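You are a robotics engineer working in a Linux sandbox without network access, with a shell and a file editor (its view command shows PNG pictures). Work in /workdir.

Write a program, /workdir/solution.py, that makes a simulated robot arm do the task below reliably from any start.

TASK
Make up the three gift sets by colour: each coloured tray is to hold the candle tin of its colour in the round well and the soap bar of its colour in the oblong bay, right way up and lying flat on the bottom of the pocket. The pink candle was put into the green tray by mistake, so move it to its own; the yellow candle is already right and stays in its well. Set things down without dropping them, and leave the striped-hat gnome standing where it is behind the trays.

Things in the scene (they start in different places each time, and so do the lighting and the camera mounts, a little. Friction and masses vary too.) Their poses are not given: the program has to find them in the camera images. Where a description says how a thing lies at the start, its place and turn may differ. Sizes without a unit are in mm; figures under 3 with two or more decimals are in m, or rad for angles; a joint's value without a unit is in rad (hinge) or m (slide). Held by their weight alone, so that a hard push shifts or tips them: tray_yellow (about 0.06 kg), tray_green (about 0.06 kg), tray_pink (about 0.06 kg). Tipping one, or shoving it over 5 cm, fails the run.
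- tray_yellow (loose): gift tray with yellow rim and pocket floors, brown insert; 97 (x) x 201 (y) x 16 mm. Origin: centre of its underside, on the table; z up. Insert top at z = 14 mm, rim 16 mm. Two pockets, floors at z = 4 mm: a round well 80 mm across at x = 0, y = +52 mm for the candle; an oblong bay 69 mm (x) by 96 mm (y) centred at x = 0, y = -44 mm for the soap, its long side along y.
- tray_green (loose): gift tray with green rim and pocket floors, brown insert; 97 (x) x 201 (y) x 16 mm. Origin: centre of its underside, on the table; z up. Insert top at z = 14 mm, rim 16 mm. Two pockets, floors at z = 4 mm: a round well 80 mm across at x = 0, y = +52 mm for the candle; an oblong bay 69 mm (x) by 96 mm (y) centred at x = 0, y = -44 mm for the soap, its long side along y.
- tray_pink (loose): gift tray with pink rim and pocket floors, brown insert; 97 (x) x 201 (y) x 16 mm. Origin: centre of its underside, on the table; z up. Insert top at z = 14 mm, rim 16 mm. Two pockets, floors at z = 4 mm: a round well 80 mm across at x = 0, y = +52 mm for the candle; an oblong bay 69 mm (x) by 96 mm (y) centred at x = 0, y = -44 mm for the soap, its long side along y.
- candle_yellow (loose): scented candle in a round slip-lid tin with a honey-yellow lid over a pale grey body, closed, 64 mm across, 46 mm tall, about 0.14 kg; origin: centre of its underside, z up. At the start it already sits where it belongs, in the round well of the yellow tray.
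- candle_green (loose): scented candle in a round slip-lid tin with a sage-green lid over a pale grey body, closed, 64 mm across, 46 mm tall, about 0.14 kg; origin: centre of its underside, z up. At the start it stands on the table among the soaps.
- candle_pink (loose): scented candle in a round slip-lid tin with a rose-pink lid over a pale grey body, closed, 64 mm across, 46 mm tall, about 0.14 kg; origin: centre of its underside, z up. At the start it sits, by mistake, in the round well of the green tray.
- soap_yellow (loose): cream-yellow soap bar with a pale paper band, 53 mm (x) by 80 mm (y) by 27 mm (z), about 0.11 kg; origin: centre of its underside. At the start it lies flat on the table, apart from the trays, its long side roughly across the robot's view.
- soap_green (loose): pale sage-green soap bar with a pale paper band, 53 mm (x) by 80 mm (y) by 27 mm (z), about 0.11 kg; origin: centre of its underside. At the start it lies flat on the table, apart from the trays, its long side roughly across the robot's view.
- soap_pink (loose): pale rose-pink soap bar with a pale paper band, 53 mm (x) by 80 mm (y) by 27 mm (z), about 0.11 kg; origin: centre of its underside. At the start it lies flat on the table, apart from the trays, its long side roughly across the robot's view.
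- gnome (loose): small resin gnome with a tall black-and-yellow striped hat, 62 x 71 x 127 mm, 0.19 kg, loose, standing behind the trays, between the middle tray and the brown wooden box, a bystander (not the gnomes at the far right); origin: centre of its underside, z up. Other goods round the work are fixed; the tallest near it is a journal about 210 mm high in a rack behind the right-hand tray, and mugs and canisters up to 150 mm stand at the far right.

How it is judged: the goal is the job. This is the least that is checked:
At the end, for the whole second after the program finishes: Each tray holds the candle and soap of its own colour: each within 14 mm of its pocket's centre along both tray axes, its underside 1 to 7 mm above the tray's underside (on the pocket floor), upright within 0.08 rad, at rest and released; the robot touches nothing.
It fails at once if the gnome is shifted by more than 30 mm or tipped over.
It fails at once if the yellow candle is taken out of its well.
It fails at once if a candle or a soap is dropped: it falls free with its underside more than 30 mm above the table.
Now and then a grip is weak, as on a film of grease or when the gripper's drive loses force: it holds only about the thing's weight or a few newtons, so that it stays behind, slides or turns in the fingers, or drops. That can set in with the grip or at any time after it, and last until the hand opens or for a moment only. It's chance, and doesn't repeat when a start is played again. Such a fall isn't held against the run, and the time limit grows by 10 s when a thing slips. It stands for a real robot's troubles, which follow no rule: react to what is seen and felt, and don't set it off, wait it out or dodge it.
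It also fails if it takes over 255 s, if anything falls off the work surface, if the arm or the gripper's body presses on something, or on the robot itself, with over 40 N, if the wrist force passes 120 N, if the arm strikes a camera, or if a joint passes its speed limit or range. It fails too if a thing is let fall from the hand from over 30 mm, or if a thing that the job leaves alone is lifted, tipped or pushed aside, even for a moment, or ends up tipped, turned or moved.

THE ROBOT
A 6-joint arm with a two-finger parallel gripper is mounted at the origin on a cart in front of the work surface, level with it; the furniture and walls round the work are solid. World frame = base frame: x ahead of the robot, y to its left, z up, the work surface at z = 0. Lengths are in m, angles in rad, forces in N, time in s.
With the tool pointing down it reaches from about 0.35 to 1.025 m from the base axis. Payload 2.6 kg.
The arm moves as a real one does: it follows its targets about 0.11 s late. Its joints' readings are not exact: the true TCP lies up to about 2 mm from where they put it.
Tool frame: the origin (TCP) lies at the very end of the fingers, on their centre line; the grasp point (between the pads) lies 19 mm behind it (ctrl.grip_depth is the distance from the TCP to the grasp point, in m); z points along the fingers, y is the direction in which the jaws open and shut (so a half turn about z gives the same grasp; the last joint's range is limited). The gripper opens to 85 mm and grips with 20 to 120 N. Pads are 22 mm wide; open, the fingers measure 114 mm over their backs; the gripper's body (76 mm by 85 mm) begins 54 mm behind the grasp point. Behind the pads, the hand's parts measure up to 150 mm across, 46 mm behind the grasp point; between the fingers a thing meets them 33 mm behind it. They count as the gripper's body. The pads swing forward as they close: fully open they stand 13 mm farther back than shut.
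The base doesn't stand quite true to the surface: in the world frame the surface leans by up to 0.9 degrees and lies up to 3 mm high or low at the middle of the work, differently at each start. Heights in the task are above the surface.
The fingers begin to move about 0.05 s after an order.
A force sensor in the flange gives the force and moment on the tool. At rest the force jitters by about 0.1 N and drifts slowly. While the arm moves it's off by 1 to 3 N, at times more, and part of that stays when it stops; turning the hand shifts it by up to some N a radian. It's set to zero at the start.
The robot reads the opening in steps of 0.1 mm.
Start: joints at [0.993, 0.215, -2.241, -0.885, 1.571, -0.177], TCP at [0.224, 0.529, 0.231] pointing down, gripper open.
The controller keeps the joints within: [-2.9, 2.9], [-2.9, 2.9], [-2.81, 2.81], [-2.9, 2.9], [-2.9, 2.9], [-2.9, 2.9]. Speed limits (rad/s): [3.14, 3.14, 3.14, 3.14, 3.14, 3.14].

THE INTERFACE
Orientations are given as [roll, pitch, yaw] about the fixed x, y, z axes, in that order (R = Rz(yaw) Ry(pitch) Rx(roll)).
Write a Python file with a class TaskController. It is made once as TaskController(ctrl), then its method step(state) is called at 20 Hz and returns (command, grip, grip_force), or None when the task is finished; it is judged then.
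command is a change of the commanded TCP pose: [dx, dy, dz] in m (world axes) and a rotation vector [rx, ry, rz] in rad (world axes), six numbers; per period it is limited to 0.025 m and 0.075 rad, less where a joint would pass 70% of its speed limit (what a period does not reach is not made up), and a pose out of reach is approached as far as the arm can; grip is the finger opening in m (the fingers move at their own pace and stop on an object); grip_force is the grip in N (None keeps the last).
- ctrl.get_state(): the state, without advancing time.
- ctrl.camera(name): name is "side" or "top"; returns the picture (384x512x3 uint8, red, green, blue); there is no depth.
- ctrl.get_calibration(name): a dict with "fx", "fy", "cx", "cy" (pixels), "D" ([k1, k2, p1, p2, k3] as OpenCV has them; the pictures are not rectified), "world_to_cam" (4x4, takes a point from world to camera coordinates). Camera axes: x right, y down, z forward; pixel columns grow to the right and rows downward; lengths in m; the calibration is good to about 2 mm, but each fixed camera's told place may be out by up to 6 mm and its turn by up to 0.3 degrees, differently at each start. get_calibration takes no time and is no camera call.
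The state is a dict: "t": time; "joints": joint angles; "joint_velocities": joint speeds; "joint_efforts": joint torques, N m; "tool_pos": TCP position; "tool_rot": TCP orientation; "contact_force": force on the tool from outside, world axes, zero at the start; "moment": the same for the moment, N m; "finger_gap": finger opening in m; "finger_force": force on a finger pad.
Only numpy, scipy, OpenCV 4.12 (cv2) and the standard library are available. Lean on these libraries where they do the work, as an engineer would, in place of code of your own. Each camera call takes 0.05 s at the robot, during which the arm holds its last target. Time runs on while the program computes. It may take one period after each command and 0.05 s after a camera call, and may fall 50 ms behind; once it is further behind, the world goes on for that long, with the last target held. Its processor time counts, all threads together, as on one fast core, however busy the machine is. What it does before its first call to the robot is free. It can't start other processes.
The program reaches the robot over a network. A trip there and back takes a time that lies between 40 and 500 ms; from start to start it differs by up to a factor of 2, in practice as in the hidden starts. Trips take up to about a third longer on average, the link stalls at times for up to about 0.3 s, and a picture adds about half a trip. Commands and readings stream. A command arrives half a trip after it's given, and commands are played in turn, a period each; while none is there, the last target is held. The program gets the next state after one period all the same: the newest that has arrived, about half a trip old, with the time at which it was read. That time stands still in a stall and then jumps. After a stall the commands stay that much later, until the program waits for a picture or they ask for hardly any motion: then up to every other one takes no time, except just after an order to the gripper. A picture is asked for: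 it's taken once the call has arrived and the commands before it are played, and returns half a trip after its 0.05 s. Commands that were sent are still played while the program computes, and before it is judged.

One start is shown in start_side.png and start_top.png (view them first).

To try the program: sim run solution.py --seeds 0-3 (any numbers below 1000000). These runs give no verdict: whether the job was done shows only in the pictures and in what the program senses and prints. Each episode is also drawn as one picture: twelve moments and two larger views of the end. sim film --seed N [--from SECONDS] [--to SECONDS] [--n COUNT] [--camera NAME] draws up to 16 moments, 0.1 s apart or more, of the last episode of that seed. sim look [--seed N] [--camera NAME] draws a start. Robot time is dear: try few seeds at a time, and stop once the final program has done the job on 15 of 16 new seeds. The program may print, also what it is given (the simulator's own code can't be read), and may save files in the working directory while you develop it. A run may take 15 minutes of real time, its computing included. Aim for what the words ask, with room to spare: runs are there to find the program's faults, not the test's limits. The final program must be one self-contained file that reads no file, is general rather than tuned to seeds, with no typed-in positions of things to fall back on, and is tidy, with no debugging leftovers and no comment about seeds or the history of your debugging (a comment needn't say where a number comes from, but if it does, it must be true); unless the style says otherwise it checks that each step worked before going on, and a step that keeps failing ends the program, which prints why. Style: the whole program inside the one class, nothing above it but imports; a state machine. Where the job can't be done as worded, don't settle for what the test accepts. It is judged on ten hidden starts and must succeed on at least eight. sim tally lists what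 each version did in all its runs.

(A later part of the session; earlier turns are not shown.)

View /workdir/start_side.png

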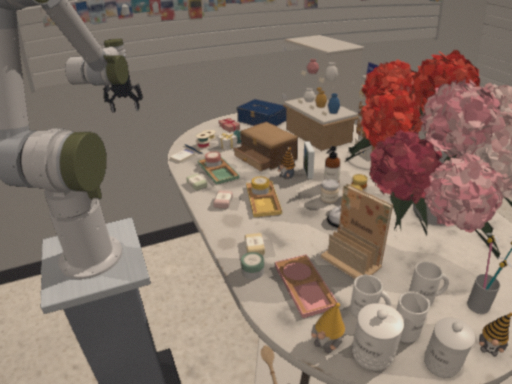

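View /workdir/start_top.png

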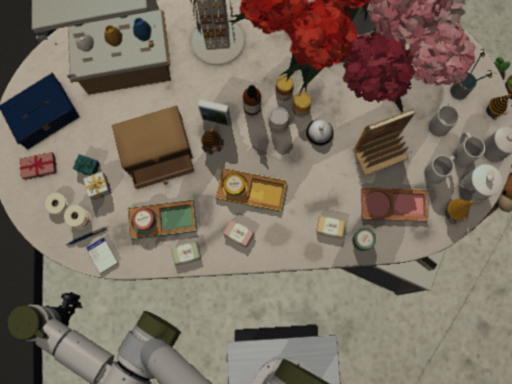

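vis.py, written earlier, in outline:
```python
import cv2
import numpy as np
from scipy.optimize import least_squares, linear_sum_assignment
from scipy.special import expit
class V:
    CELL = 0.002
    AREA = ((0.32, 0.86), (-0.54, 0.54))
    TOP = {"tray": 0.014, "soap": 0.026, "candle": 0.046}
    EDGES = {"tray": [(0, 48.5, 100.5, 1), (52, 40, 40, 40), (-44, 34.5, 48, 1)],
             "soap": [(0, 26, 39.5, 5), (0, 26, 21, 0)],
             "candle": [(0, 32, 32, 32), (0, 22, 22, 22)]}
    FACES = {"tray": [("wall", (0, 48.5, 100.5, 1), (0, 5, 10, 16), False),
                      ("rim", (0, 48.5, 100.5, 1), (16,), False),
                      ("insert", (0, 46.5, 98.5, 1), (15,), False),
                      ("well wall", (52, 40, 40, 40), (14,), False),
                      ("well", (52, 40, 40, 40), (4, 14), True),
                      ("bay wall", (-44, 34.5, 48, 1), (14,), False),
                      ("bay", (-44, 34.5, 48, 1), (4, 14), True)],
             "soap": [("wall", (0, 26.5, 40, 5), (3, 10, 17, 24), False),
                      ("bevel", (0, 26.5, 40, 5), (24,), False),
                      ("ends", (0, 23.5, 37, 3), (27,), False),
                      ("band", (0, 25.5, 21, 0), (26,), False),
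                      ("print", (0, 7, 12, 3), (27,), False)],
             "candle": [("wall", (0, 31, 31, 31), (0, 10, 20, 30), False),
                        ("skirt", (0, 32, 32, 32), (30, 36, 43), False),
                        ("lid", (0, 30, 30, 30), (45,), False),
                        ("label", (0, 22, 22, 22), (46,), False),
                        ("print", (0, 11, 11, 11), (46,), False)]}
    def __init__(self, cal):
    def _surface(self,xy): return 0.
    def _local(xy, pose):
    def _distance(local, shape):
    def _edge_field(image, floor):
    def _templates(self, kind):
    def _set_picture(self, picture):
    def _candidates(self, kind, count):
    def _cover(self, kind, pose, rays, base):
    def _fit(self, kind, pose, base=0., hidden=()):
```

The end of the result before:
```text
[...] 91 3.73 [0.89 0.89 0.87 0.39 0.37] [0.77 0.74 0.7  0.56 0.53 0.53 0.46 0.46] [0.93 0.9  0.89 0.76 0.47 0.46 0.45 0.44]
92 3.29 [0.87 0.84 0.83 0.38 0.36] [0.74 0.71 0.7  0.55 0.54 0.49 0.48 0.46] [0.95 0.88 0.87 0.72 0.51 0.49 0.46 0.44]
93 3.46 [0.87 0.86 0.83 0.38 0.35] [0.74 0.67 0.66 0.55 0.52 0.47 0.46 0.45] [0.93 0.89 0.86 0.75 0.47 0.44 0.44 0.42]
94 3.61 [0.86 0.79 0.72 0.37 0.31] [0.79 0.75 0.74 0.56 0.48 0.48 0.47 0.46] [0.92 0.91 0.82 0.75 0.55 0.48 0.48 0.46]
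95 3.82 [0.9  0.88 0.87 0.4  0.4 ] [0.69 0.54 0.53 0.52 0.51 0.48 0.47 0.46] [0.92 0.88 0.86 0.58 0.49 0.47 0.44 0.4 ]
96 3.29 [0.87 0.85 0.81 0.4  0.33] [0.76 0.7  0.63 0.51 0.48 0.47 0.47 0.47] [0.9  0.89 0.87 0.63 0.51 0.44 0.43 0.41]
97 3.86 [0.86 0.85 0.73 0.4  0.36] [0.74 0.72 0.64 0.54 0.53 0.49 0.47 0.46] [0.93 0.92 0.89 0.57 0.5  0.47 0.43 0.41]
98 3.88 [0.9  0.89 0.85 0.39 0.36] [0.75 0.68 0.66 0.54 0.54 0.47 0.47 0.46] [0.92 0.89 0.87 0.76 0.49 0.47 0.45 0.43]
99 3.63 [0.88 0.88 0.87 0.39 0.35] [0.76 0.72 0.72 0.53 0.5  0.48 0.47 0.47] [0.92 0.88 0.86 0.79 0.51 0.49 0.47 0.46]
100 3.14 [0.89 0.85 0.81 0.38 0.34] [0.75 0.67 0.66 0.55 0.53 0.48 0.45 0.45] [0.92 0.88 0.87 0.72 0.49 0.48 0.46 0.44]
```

```bash
cd /workdir; export OMP_NUM_THREADS=1 OPENBLAS_NUM_THREADS=1; cat > t2.py <<'E'
from vis import *
import pickle,time
np.set_printoptions(precision=2,suppress=True,linewidth=220)
L=pickle.load(open('looks.pk','rb'));C=pickle.load(open('cand.pk','rb'));out={};rows=[]
inv=np.linalg.inv(np.array([[1/6,1/6,1/6],[1,-1,0],[.5,.5,-1]]))
for s in (0,6,24,32,95,90,20,23):
    im,cal=L[s];v=V(cal);v._set_picture(im);row=[];row2=[];hid=[]
    for k,n in(('candle',4),('soap',5),('tray',3)):
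        for i,(p,sc) in enumerate(C[s][k][:n]):
            t=time.time();q,col,res=v._fit(k,p,0.,hid if k=='tray' else ())
            if k=='candle' and i<3: hid.append((k,q,0.))
            print(s,k,'%.2f %.2f %.2fs'%(sc,res,time.time()-t),q[:2],(q-p)*[1e3,1e3,57],*[(n,col[n]) for n in {'candle':('lid','label'),'soap':('wall','bevel','ends','band','print'),'tray':('insert','bay')}[k]])
            near,m=v.dbg;a=v.picture.copy();b=a*0+.5;b[near]=m@inv.T
            ys,xs=np.nonzero(near);cy,cx=int(ys.mean()),int(xs.mean());w=42 if k=='tray' else 20
            row.append(np.vstack([x[cy-22:cy+22,cx-w:cx+w] for x in(a,b)]))
    rows.append(np.hstack(row))
o=np.clip(np.vstack(rows)[...,::-1]*200,0,255).astype('u1')
cv2.imwrite('t.png',cv2.resize(o,None,fx=2.8,fy=2.8,interpolation=cv2.INTER_CUBIC))
E
python3 t2.py | sed 's/array//g'
```

View /workdir/t.png

```text
0 candle 0.91 0.31 0.05s [ 0.5  -0.33] [-0.   -1.44  0.  ] ('lid', ([0.39, 0.17, 0.64])) ('label', ([ 0.6 , -0.02, -0.03]))
0 candle 0.90 0.26 0.03s [ 0.4  -0.18] [ 0.88 -0.72  0.  ] ('lid', ([ 0.33, -0.16, -0.01])) ('label', ([ 0.61, -0.01,  0.  ]))
0 candle 0.89 0.53 0.04s [0.68 0.03] [ 1.23 -0.75  0.  ] ('lid', ([0.35, 0.31, 0.18])) ('label', ([ 0.6 , -0.03, -0.  ]))
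0 candle 0.64 0.48 0.04s [ 0.77 -0.15] [ 2.62 -0.07  0.  ] ('lid', ([ 0.48, -0.04, -0.08])) ('label', ([ 0.55, -0.04, -0.1 ]))
0 soap 0.74 0.41 0.04s [0.45 0.06] [ 1.37 -0.24 -1.9 ] ('wall', ([ 0.31, -0.02, -0.03])) ('bevel', ([0.3 , 0.05, 0.17])) ('ends', ([0.49, 0.06, 0.26])) ('band', ([ 0.59, -0.02, -0.01])) ('print', ([ 0.49, -0.  ,  0.02]))
0 soap 0.68 0.40 0.05s [ 0.44 -0.07] [ 1.75  1.32 -0.96] ('wall', ([ 0.18, -0.  ,  0.02])) ('bevel', ([0.36, 0.09, 0.04])) ('ends', ([0.48, 0.14, 0.06])) ('band', ([ 0.6 , -0.02, -0.01])) ('print', ([0.47, 0.  , 0.02]))
0 soap 0.65 0.48 0.05s [0.43 0.22] [ 3.27 -1.44 -3.35] ('wall', ([0.12, 0.  , 0.02])) ('bevel', ([ 0.36, -0.06,  0.04])) ('ends', ([ 0.47, -0.1 ,  0.08])) ('band', ([ 0.6 , -0.02, -0.01])) ('print', ([0.45, 0.  , 0.03]))
0 soap 0.51 0.72 0.04s [ 0.5  -0.33] [ 1.24 -2.16  0.64] ('wall', ([0.39, 0.14, 0.53])) ('bevel', ([0.31, 0.14, 0.39])) ('ends', ([0.34, 0.17, 0.54])) ('band', ([0.55, 0.02, 0.12])) ('print', ([ 0.5 , -0.02, -0.03]))
0 soap 0.51 0.83 0.05s [0.68 0.04] [ 4.88  1.1  -4.16] ('wall', ([0.17, 0.08, 0.06])) ('bevel', ([0.22, 0.06, 0.2 ])) ('ends', ([0.28, 0.23, 0.17])) ('band', ([0.54, 0.07, 0.04])) ('print', ([ 0.52, -0.04, -0.  ]))
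0 tray 0.91 0.22 0.12s [0.55 0.28] [ 0.35  0.58 -0.09] ('insert', ([0.32, 0.25, 0.36])) ('bay', ([0.5 , 0.34, 0.11]))
0 tray 0.85 0.19 0.10s [ 0.68 -0.01] [ 1.81 -0.68 -0.44] ('insert', ([0.32, 0.25, 0.36])) ('bay', ([ 0.36, -0.26,  0.01]))
0 tray 0.83 0.18 0.08s [ 0.5  -0.37] [ 0.33  0.81 -1.44] ('insert', ([0.32, 0.25, 0.35])) ('bay', ([0.44, 0.16, 0.56]))
6 candle 0.92 0.34 0.03s [0.65 0.05] [-0.01 -0.03  0.  ] ('lid', ([0.4 , 0.06, 0.58])) ('label', ([ 0.52, -0.01, -0.09]))
6 candle 0.89 0.51 0.03s [ 0.45 -0.28] [ 0.8  -0.67  0.  ] ('lid', ([0.38, 0.33, 0.23])) ('label', ([ 0.52, -0.03, -0.06]))
6 candle 0.84 0.37 0.03s [ 0.41 -0.18] [ 0.54 -0.55  0.  ] ('lid', ([ 0.37, -0.12,  0.06])) ('label', ([ 0.53,  0.01, -0.06]))
6 candle 0.66 0.40 0.02s [ 0.77 -0.17] [ 6.58 -1.87  0.  ] ('lid', ([0.49, 0.01, 0.01])) ('label', ([ 0.51, -0.01, -0.06]))
6 soap 0.73 0.45 0.03s [0.52 0.06] [ 0.99 -0.83  0.76] ('wall', ([0.17, 0.04, 0.07])) ('bevel', ([0.42, 0.14, 0.28])) ('ends', ([0.48, 0.  , 0.17])) ('band', ([ 0.51, -0.  , -0.04])) ('print', ([0.49, 0.02, 0.02]))
6 soap 0.60 0.56 0.03s [ 0.5  -0.06] [-0.38 -0.42  1.22] ('wall', ([0.16, 0.06, 0.08])) ('bevel', ([ 0.42, -0.02,  0.13])) ('ends', ([ 0.49, -0.  ,  0.08])) ('band', ([ 0.51, -0.  , -0.04])) ('print', ([0.48, 0.02, 0.03]))
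6 soap 0.59 0.53 0.03s [0.41 0.17] [ 4.34  1.69 -3.61] ('wall', ([0.18, 0.03, 0.09])) ('bevel', ([0.4 , 0.21, 0.14])) ('ends', ([0.49, 0.  , 0.05])) ('band', ([ 0.51, -0.  , -0.04])) ('print', ([0.49, 0.02, 0.01]))
6 soap 0.53 0.47 0.03s [ 0.87 -0.12] [15.7  -5.1  -7.43] ('wall', ([0.17, 0.03, 0.07])) ('bevel', ([0.2 , 0.07, 0.04])) ('ends', ([0.24, 0.09, 0.21])) ('band', ([0.39, 0.02, 0.5 ])) ('print', ([ 0.42, -0.01,  0.54]))
6 soap 0.53 0.78 0.03s [0.66 0.05] [ 2.08  2.46 -2.11] ('wall', ([0.27, 0.17, 0.36])) ('bevel', ([0.21, 0.12, 0.16])) ('ends', ([0.33, 0.11, 0.46])) ('band', ([0.5 , 0.  , 0.07])) ('print', ([ 0.51,  0.01, -0.05]))
6 tray 0.86 0.23 0.08s [0.56 0.28] [0.11 1.08 1.29] ('insert', ([0.31, 0.25, 0.38])) ('bay', ([0.5 , 0.  , 0.01]))
6 tray 0.86 0.21 0.09s [ 0.46 -0.33] [ 1.71 -0.8  -0.38] ('insert', ([0.32, 0.23, 0.36])) ('bay', ([ 0.44, -0.2 ,  0.09]))
6 tray 0.83 0.27 0.09s [ 0.65 -0.  ] [ 0.84 -0.69  1.82] ('insert', ([0.32, 0.24, 0.37])) ('bay', ([0.45, 0.  , 0.32]))
24 candle 0.92 0.31 0.04s [0.55 0.29] [1.8  0.65 0.  ] ('lid', ([0.41, 0.01, 0.64])) ('label', ([ 0.51, -0.  , -0.06]))
24 candle 0.88 0.51 0.04s [0.65 0.05] [0.08 0.29 0.  ] ('lid', ([0.39, 0.33, 0.26])) ('label', ([ 0.52, -0.04, -0.04]))
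24 candle 0.85 0.44 0.03s [0.47 0.05] [-1.25 -0.05  0.  ] ('lid', ([ 0.38, -0.13,  0.1 ])) ('label', ([ 0.52,  0.01, -0.03]))
24 candle 0.61 0.47 0.04s [ 0.77 -0.17] [ 5.72 -1.93  0.  ] ('lid', ([0.5 , 0.  , 0.01])) ('label', ([ 0.51, -0.  , -0.02]))
24 soap 0.62 0.51 0.04s [ 0.49 -0.08] [-0.88 -0.45  0.69] ('wall', ([0.05, 0.04, 0.06])) ('bevel', ([0.46, 0.12, 0.33])) ('ends', ([0.48, 0.  , 0.13])) ('band', ([ 0.5 , -0.  , -0.01])) ('print', ([0.49, 0.01, 0.04]))
24 soap 0.56 0.81 0.04s [0.66 0.05] [ 3.05 -0.14 -2.21] ('wall', ([ 0.16, -0.04,  0.1 ])) ('bevel', ([ 0.15, -0.01,  0.04])) ('ends', ([0.32, 0.27, 0.27])) ('band', ([0.5 , 0.06, 0.04])) ('print', ([ 0.51, -0.02, -0.  ]))
24 soap 0.55 0.78 0.04s [0.56 0.29] [ 4.45 -1.06  0.54] ('wall', ([0.33, 0.1 , 0.62])) ('bevel', ([0.28, 0.16, 0.26])) ('ends', ([0.33, 0.07, 0.55])) ('band', ([ 0.5 , -0.01,  0.08])) ('print', ([ 0.5 ,  0.  , -0.01]))
24 soap 0.50 0.52 0.03s [ 0.87 -0.12] [15.27 -6.86 -4.37] ('wall', ([0.09, 0.03, 0.08])) ('bevel', ([0.16, 0.09, 0.05])) ('ends', ([0.21, 0.07, 0.23])) ('band', ([0.39, 0.01, 0.53])) ('print', ([ 0.42, -0.01,  0.56]))
24 soap 0.50 0.60 0.04s [ 0.4  -0.22] [-0.89  1.92  1.07] ('wall', ([0.07, 0.05, 0.1 ])) ('bevel', ([ 0.45, -0.02,  0.19])) ('ends', ([ 0.49, -0.  ,  0.05])) ('band', ([ 0.5 , -0.  , -0.01])) ('print', ([0.48, 0.02, 0.05]))
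24 tray 0.90 0.25 0.13s [ 0.53 -0.31] [ 1.58 -0.92 -0.96] ('insert', ([0.36, 0.24, 0.47])) ('bay', ([ 0.5 , -0.  ,  0.04]))
24 tray 0.89 0.26 0.16s [ 0.65 -0.01] [-0.04  0.54  0.6 ] ('insert', ([0.36, 0.24, 0.47])) ('bay', ([ 0.47, -0.1 ,  0.1 ]))
24 tray 0.85 0.26 0.14s [0.54 0.24] [ 0.14 -0.55  1.41] ('insert', ([0.36, 0.23, 0.46])) ('bay', ([ 0.45, -0.  ,  0.35]))
32 candle 0.92 0.32 0.05s [0.65 0.05] [1.14 0.98 0.  ] ('lid', ([0.39, 0.04, 0.65])) ('label', ([ 0.51, -0.01, -0.05]))
32 candle 0.89 0.50 0.05s [ 0.51 -0.28] [ 0.02 -0.98  0.  ] ('lid', ([0.37, 0.34, 0.25])) ('label', ([ 0.51, -0.03, -0.02]))
32 candle 0.85 0.32 0.05s [0.41 0.21] [1.46 0.45 0.  ] ('lid', ([ 0.36, -0.14,  0.06])) ('label', ([ 0.52,  0.01, -0.01]))
32 candle 0.59 0.43 0.04s [ 0.77 -0.16] [ 5.06 -0.99  0.  ] ('lid', ([0.5 , 0.  , 0.01])) ('label', ([ 0.5 , -0.  , -0.01]))
32 soap 0.68 0.47 0.05s [ 0.51 -0.15] [ 3.35 -0.48 -1.82] ('wall', ([0.18, 0.  , 0.03])) ('bevel', ([0.38, 0.13, 0.33])) ('ends', ([0.47, 0.  , 0.16])) ('band', ([ 0.5, -0. ,  0. ])) ('print', ([0.49, 0.01, 0.04]))
32 soap 0.53 0.81 0.06s [0.65 0.05] [ 0.51 -2.58  0.05] ('wall', ([0.37, 0.11, 0.51])) ('bevel', ([0.2 , 0.11, 0.22])) ('ends', ([0.32, 0.1 , 0.54])) ('band', ([ 0.49, -0.  ,  0.1 ])) ('print', ([ 0.5 ,  0.  , -0.01]))
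32 soap 0.53 0.56 0.06s [0.47 0.06] [-0.03  1.09  0.39] ('wall', ([0.27, 0.01, 0.01])) ('bevel', ([ 0.36, -0.03,  0.18])) ('ends', ([ 0.49, -0.  ,  0.06])) ('band', ([ 0.5, -0. , -0. ])) ('print', ([0.48, 0.02, 0.05]))
32 soap 0.53 0.83 0.04s [ 0.52 -0.28] [ 3.29  5.2  -1.9 ] ('wall', ([ 0.37, -0.28,  0.05])) ('bevel', ([ 0.22, -0.01,  0.07])) ('ends', ([0.31, 0.26, 0.25])) ('band', ([0.48, 0.08, 0.05])) ('print', ([ 0.51, -0.03,  0.  ]))
32 soap 0.48 0.49 0.05s [ 0.87 -0.12] [ 13.84  -5.35 -14.34] ('wall', ([0.15, 0.03, 0.07])) ('bevel', ([0.12, 0.06, 0.02])) ('ends', ([0.23, 0.09, 0.26])) ('band', ([0.37, 0.06, 0.53])) ('print', ([0.4 , 0.03, 0.6 ]))
32 tray 0.89 0.21 0.17s [0.55 0.26] [ 0.73 -0.1   1.36] ('insert', ([0.35, 0.26, 0.47])) ('bay', ([0.48, 0.05, 0.07]))
32 tray 0.88 0.20 0.17s [ 0.51 -0.33] [ 0.21 -0.9   1.21] ('insert', ([0.35, 0.25, 0.46])) ('bay', ([ 0.42, -0.26,  0.11]))
32 tray 0.86 0.22 0.17s [0.65 0.  ] [ 0.53 -0.52  1.72] ('insert', ([0.36, 0.26, 0.46])) ('bay', ([ 0.43, -0.  ,  0.45]))
95 candle 0.92 0.37 0.04s [0.65 0.05] [1.48 0.45 0.  ] ('lid', ([0.4 , 0.05, 0.58])) ('label', ([ 0.51, -0.  , -0.04]))
95 candle 0.88 0.57 0.04s [ 0.48 -0.31] [ 1.21 -0.81  0.  ] ('lid', ([0.37, 0.33, 0.24])) ('label', ([ 0.51, -0.03, -0.02]))
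95 candle 0.86 0.34 0.04s [0.41 0.2 ] [1.01 0.17 0.  ] ('lid', ([ 0.35, -0.14,  0.05])) ('label', ([ 0.52,  0.01, -0.01]))
95 candle 0.58 0.43 0.04s [ 0.77 -0.16] [ 4.63 -0.56  0.  ] ('lid', ([0.5 , 0.  , 0.01])) ('label', ([ 0.5, -0. , -0. ]))
95 soap 0.69 0.43 0.05s [ 0.4  -0.16] [-0.84 -0.12 -0.94] ('wall', ([ 0.31, -0.02, -0.03])) ('bevel', ([0.36, 0.12, 0.3 ])) ('ends', ([0.47, 0.  , 0.16])) ('band', ([ 0.5,  0. , -0. ])) ('print', ([0.49, 0.01, 0.03]))
95 soap 0.54 0.54 0.04s [0.48 0.06] [-0.74 -0.9   0.2 ] ('wall', ([0.23, 0.02, 0.01])) ('bevel', ([ 0.37, -0.05,  0.15])) ('ends', ([ 0.49, -0.  ,  0.06])) ('band', ([0.5, 0. , 0. ])) ('print', ([0.48, 0.02, 0.05]))
95 soap 0.53 0.80 0.04s [0.66 0.05] [ 2.94 -3.38  1.91] ('wall', ([0.38, 0.07, 0.46])) ('bevel', ([0.22, 0.11, 0.14])) ('ends', ([0.33, 0.12, 0.49])) ('band', ([0.49, 0.  , 0.1 ])) ('print', ([ 0.5 ,  0.01, -0.01]))
95 soap 0.52 0.50 0.04s [ 0.87 -0.12] [12.86 -3.92 -6.3 ] ('wall', ([0.18, 0.03, 0.08])) ('bevel', ([0.18, 0.04, 0.  ])) ('ends', ([0.24, 0.1 , 0.24])) ('band', ([0.37, 0.08, 0.53])) ('print', ([0.4 , 0.06, 0.57]))
95 soap 0.51 0.86 0.04s [ 0.48 -0.31] [ 0.27 -3.26 -1.08] ('wall', ([ 0.32, -0.01,  0.13])) ('bevel', ([ 0.32, -0.3 ,  0.03])) ('ends', ([0.3 , 0.28, 0.25])) ('band', ([0.47, 0.08, 0.05])) ('print', ([ 0.51, -0.02,  0.01]))
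95 tray 0.90 0.17 0.12s [ 0.49 -0.35] [-0.34 -1.56 -0.33] ('insert', ([0.34, 0.3 , 0.43])) ('bay', ([ 0.42, -0.25,  0.09]))
95 tray 0.88 0.17 0.11s [0.57 0.25] [ 1.63  1.14 -1.29] ('insert', ([0.34, 0.31, 0.43])) ('bay', ([ 0.51, -0.  ,  0.  ]))
95 tray 0.87 0.22 0.11s [ 0.66 -0.  ] [-0.29 -0.49  1.48] ('insert', ([0.34, 0.29, 0.41])) ('bay', ([0.44, 0.  , 0.38]))
90 candle 0.93 0.32 0.04s [0.61 0.04] [-0.13 -0.47  0.  ] ('lid', ([0.48, 0.14, 0.67])) ('label', ([ 0.7 , -0.14, -0.1 ]))
90 candle 0.92 0.39 0.05s [ 0.51 -0.27] [ 0.88 -0.73  0.  ] ('lid', ([0.43, 0.32, 0.18])) ('label', ([ 0.7 , -0.14, -0.07]))
90 candle 0.89 0.48 0.05s [ 0.4  -0.16] [1.74 0.18 0.  ] ('lid', ([ 0.42, -0.2 , -0.03])) ('label', ([ 0.71, -0.14, -0.07]))
90 candle 0.70 0.34 0.04s [ 0.77 -0.16] [ 2.25 -1.43  0.  ] ('lid', ([ 0.58, -0.08, -0.12])) ('label', ([ 0.66, -0.09, -0.14]))
90 soap 0.70 0.62 0.06s [ 0.5 -0.1] [ 1.9   0.95 -2.45] ('wall', ([ 0.51, -0.05, -0.02])) ('bevel', ([ 0.33, -0.07,  0.05])) ('ends', ([ 0.57, -0.15,  0.06])) ('band', ([ 0.68, -0.14, -0.08])) ('print', ([ 0.56, -0.04,  0.  ]))
90 soap 0.66 0.53 0.04s [0.41 0.17] [-1.26  1.65  2.22] ('wall', ([ 0.63, -0.06, -0.04])) ('bevel', ([0.19, 0.03, 0.09])) ('ends', ([0.4 , 0.02, 0.17])) ('band', ([ 0.68, -0.13, -0.07])) ('print', ([ 0.6 , -0.07, -0.02]))
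90 soap 0.55 0.41 0.04s [0.45 0.06] [ 1.18  0.96 -1.27] ('wall', ([0.21, 0.  , 0.01])) ('bevel', ([0.31, 0.03, 0.01])) ('ends', ([0.34, 0.07, 0.03])) ('band', ([ 0.42, -0.04, -0.02])) ('print', ([ 0.33, -0.01,  0.01]))
90 soap 0.55 0.73 0.04s [ 0.52 -0.28] [ 0.32 -2.66  1.65] ('wall', ([ 0.33, -0.08,  0.07])) ('bevel', ([ 0.23, -0.09,  0.04])) ('ends', ([0.35, 0.24, 0.18])) ('band', ([ 0.63, -0.01, -0.  ])) ('print', ([ 0.63, -0.11, -0.05]))
90 soap 0.51 0.77 0.05s [0.62 0.04] [-0.31  2.31 -2.78] ('wall', ([0.31, 0.12, 0.3 ])) ('bevel', ([0.23, 0.05, 0.09])) ('ends', ([0.38, 0.1 , 0.5 ])) ('band', ([ 0.65, -0.07,  0.09])) ('print', ([ 0.63, -0.08, -0.07]))
90 tray 0.85 0.28 0.12s [ 0.52 -0.32] [ 0.97  0.15 -0.66] ('insert', ([0.35, 0.15, 0.3 ])) ('bay', ([ 0.42, -0.31, -0.01]))
90 tray 0.85 0.49 0.11s [0.54 0.23] [ 0.85  0.17 -0.35] ('insert', ([0.31, 0.15, 0.26])) ('bay', ([0.41, 0.27, 0.09]))
90 tray 0.72 0.29 0.14s [ 0.63 -0.01] [1.28 0.9  0.13] ('insert', ([0.36, 0.16, 0.31])) ('bay', ([0.52, 0.1 , 0.58]))
20 candle 0.93 0.31 0.03s [0.66 0.03] [ 0.79 -0.51  0.  ] ('lid', ([0.38, 0.17, 0.62])) ('label', ([ 0.6 , -0.03, -0.03]))
20 candle 0.87 0.45 0.03s [ 0.51 -0.28] [0.37 0.85 0.  ] ('lid', ([0.37, 0.26, 0.16])) ('label', ([ 0.58, -0.03, -0.  ]))
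20 candle 0.86 0.50 0.04s [ 0.49 -0.13] [1.44 2.59 0.  ] ('lid', ([ 0.35, -0.15, -0.01])) ('label', ([ 0.59, -0.01,  0.  ]))
20 candle 0.46 0.67 0.03s [ 0.82 -0.04] [-0.15 -1.06  0.  ] ('lid', ([ 0.44, -0.04, -0.07])) ('label', ([ 0.46, -0.04, -0.08]))
20 soap 0.74 0.55 0.05s [0.43 0.03] [-1.47 -2.75  2.54] ('wall', ([ 0.82, -0.05, -0.11])) ('bevel', ([0.31, 0.03, 0.14])) ('ends', ([0.5 , 0.06, 0.26])) ('band', ([ 0.59, -0.02, -0.01])) ('print', ([ 0.53, -0.01,  0.01]))
20 soap 0.67 0.63 0.05s [0.4  0.25] [-2.28 -2.21 -1.3 ] ('wall', ([ 0.77, -0.01, -0.05])) ('bevel', ([ 0.36, -0.06,  0.04])) ('ends', ([ 0.48, -0.1 ,  0.07])) ('band', ([ 0.57, -0.02, -0.01])) ('print', ([ 0.51, -0.01,  0.01]))
20 soap 0.64 0.72 0.04s [ 0.4  -0.19] [-1.6  -0.67 -1.53] ('wall', ([ 0.35, -0.  , -0.  ])) ('bevel', ([0.4 , 0.04, 0.02])) ('ends', ([0.48, 0.12, 0.05])) ('band', ([ 0.57, -0.02, -0.01])) ('print', ([ 0.49, -0.  ,  0.01]))
20 soap 0.50 0.78 0.05s [ 0.52 -0.28] [2.05 2.05 0.43] ('wall', ([ 0.27, -0.11,  0.01])) ('bevel', ([ 0.26, -0.08,  0.  ])) ('ends', ([0.31, 0.19, 0.15])) ('band', ([0.52, 0.07, 0.04])) ('print', ([ 0.53, -0.04, -0.01]))
20 soap 0.49 0.76 0.04s [0.67 0.03] [-3.39 -3.62  0.14] ('wall', ([0.27, 0.18, 0.5 ])) ('bevel', ([0.17, 0.07, 0.05])) ('ends', ([0.33, 0.16, 0.54])) ('band', ([0.55, 0.02, 0.14])) ('print', ([ 0.53, -0.03, -0.04]))
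20 tray 0.82 0.41 0.10s [ 0.51 -0.33] [ 0.01  1.46 -0.18] ('insert', ([0.32, 0.15, 0.25])) ('bay', ([ 0.35, -0.22,  0.01]))
20 tray 0.81 0.36 0.12s [0.55 0.32] [ 2.18  1.08 -1.74] ('insert', ([0.31, 0.19, 0.31])) ('bay', ([0.44, 0.36, 0.13]))
20 tray 0.74 0.43 0.10s [ 0.68 -0.02] [2.73 2.45 0.56] ('insert', ([0.31, 0.18, 0.31])) ('bay', ([0.43, 0.16, 0.56]))
23 candle 0.94 0.28 0.05s [ 0.52 -0.27] [ 0.07 -1.72  0.  ] ('lid', ([0.42, 0.19, 0.68])) ('label', ([ 0.65, -0.05, -0.05]))
23 candle 0.91 0.43 0.06s [0.56 0.32] [0.11 0.13 0.  ] ('lid', ([0.39, 0.36, 0.19])) ('label', ([ 0.65, -0.06, -0.04]))
23 candle 0.88 0.34 0.05s [ 0.41 -0.14] [ 1.05 -0.59  0.  ] ('lid', ([ 0.35, -0.18, -0.03])) ('label', ([ 0.67, -0.03, -0.03]))
23 candle 0.57 0.49 0.05s [ 0.78 -0.15] [-0.43 -2.97  0.  ] ('lid', ([ 0.54, -0.04, -0.12])) ('label', ([ 0.65, -0.07, -0.15]))
23 soap 0.77 0.45 0.06s [ 0.5 -0.1] [ 0.87 -0.    0.09] ('wall', ([0.25, 0.01, 0.03])) ('bevel', ([0.32, 0.04, 0.13])) ('ends', ([0.53, 0.07, 0.27])) ('band', ([ 0.64, -0.05, -0.05])) ('print', ([0.53, 0.  , 0.01]))
23 soap 0.72 0.51 0.06s [0.51 0.06] [ 1.49 -1.55  0.54] ('wall', ([0.17, 0.01, 0.01])) ('bevel', ([0.36, 0.09, 0.02])) ('ends', ([0.53, 0.16, 0.05])) ('band', ([ 0.64, -0.05, -0.05])) ('print', ([0.51, 0.01, 0.01]))
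23 soap 0.66 0.59 0.06s [0.42 0.09] [-0.39 -1.23  1.22] ('wall', ([ 0.1 ,  0.01, -0.  ])) ('bevel', ([ 0.37, -0.04,  0.03])) ('ends', ([ 0.51, -0.11,  0.06])) ('band', ([ 0.64, -0.05, -0.05])) ('print', ([0.49, 0.01, 0.01]))
23 soap 0.54 0.75 0.06s [ 0.52 -0.27] [ 2.61  1.01 -0.45] ('wall', ([0.27, 0.12, 0.38])) ('bevel', ([0.13, 0.12, 0.09])) ('ends', ([0.32, 0.16, 0.53])) ('band', ([0.62, 0.01, 0.12])) ('print', ([ 0.56, -0.03, -0.06]))
23 soap 0.53 0.79 0.06s [0.57 0.32] [-0.83 -7.38 -0.23] ('wall', ([ 0.28, -0.12,  0.02])) ('bevel', ([ 0.16, -0.02,  0.06])) ('ends', ([0.29, 0.27, 0.18])) ('band', ([0.59, 0.07, 0.03])) ('print', ([ 0.58, -0.05, -0.03]))
23 tray 0.87 0.35 0.12s [0.55 0.27] [ 0.78 -0.85 -1.54] ('insert', ([0.3 , 0.23, 0.33])) ('bay', ([ 0.32, -0.25, -0.01]))
23 tray 0.87 0.41 0.10s [ 0.65 -0.02] [ 0.64 -0.32 -0.07] ('insert', ([0.32, 0.24, 0.33])) ('bay', ([0.48, 0.4 , 0.12]))
23 tray 0.79 0.44 0.10s [ 0.51 -0.32] [ 0.13 -2.16  1.99] ('insert', ([0.31, 0.22, 0.33])) ('bay', ([0.43, 0.17, 0.57]))
```

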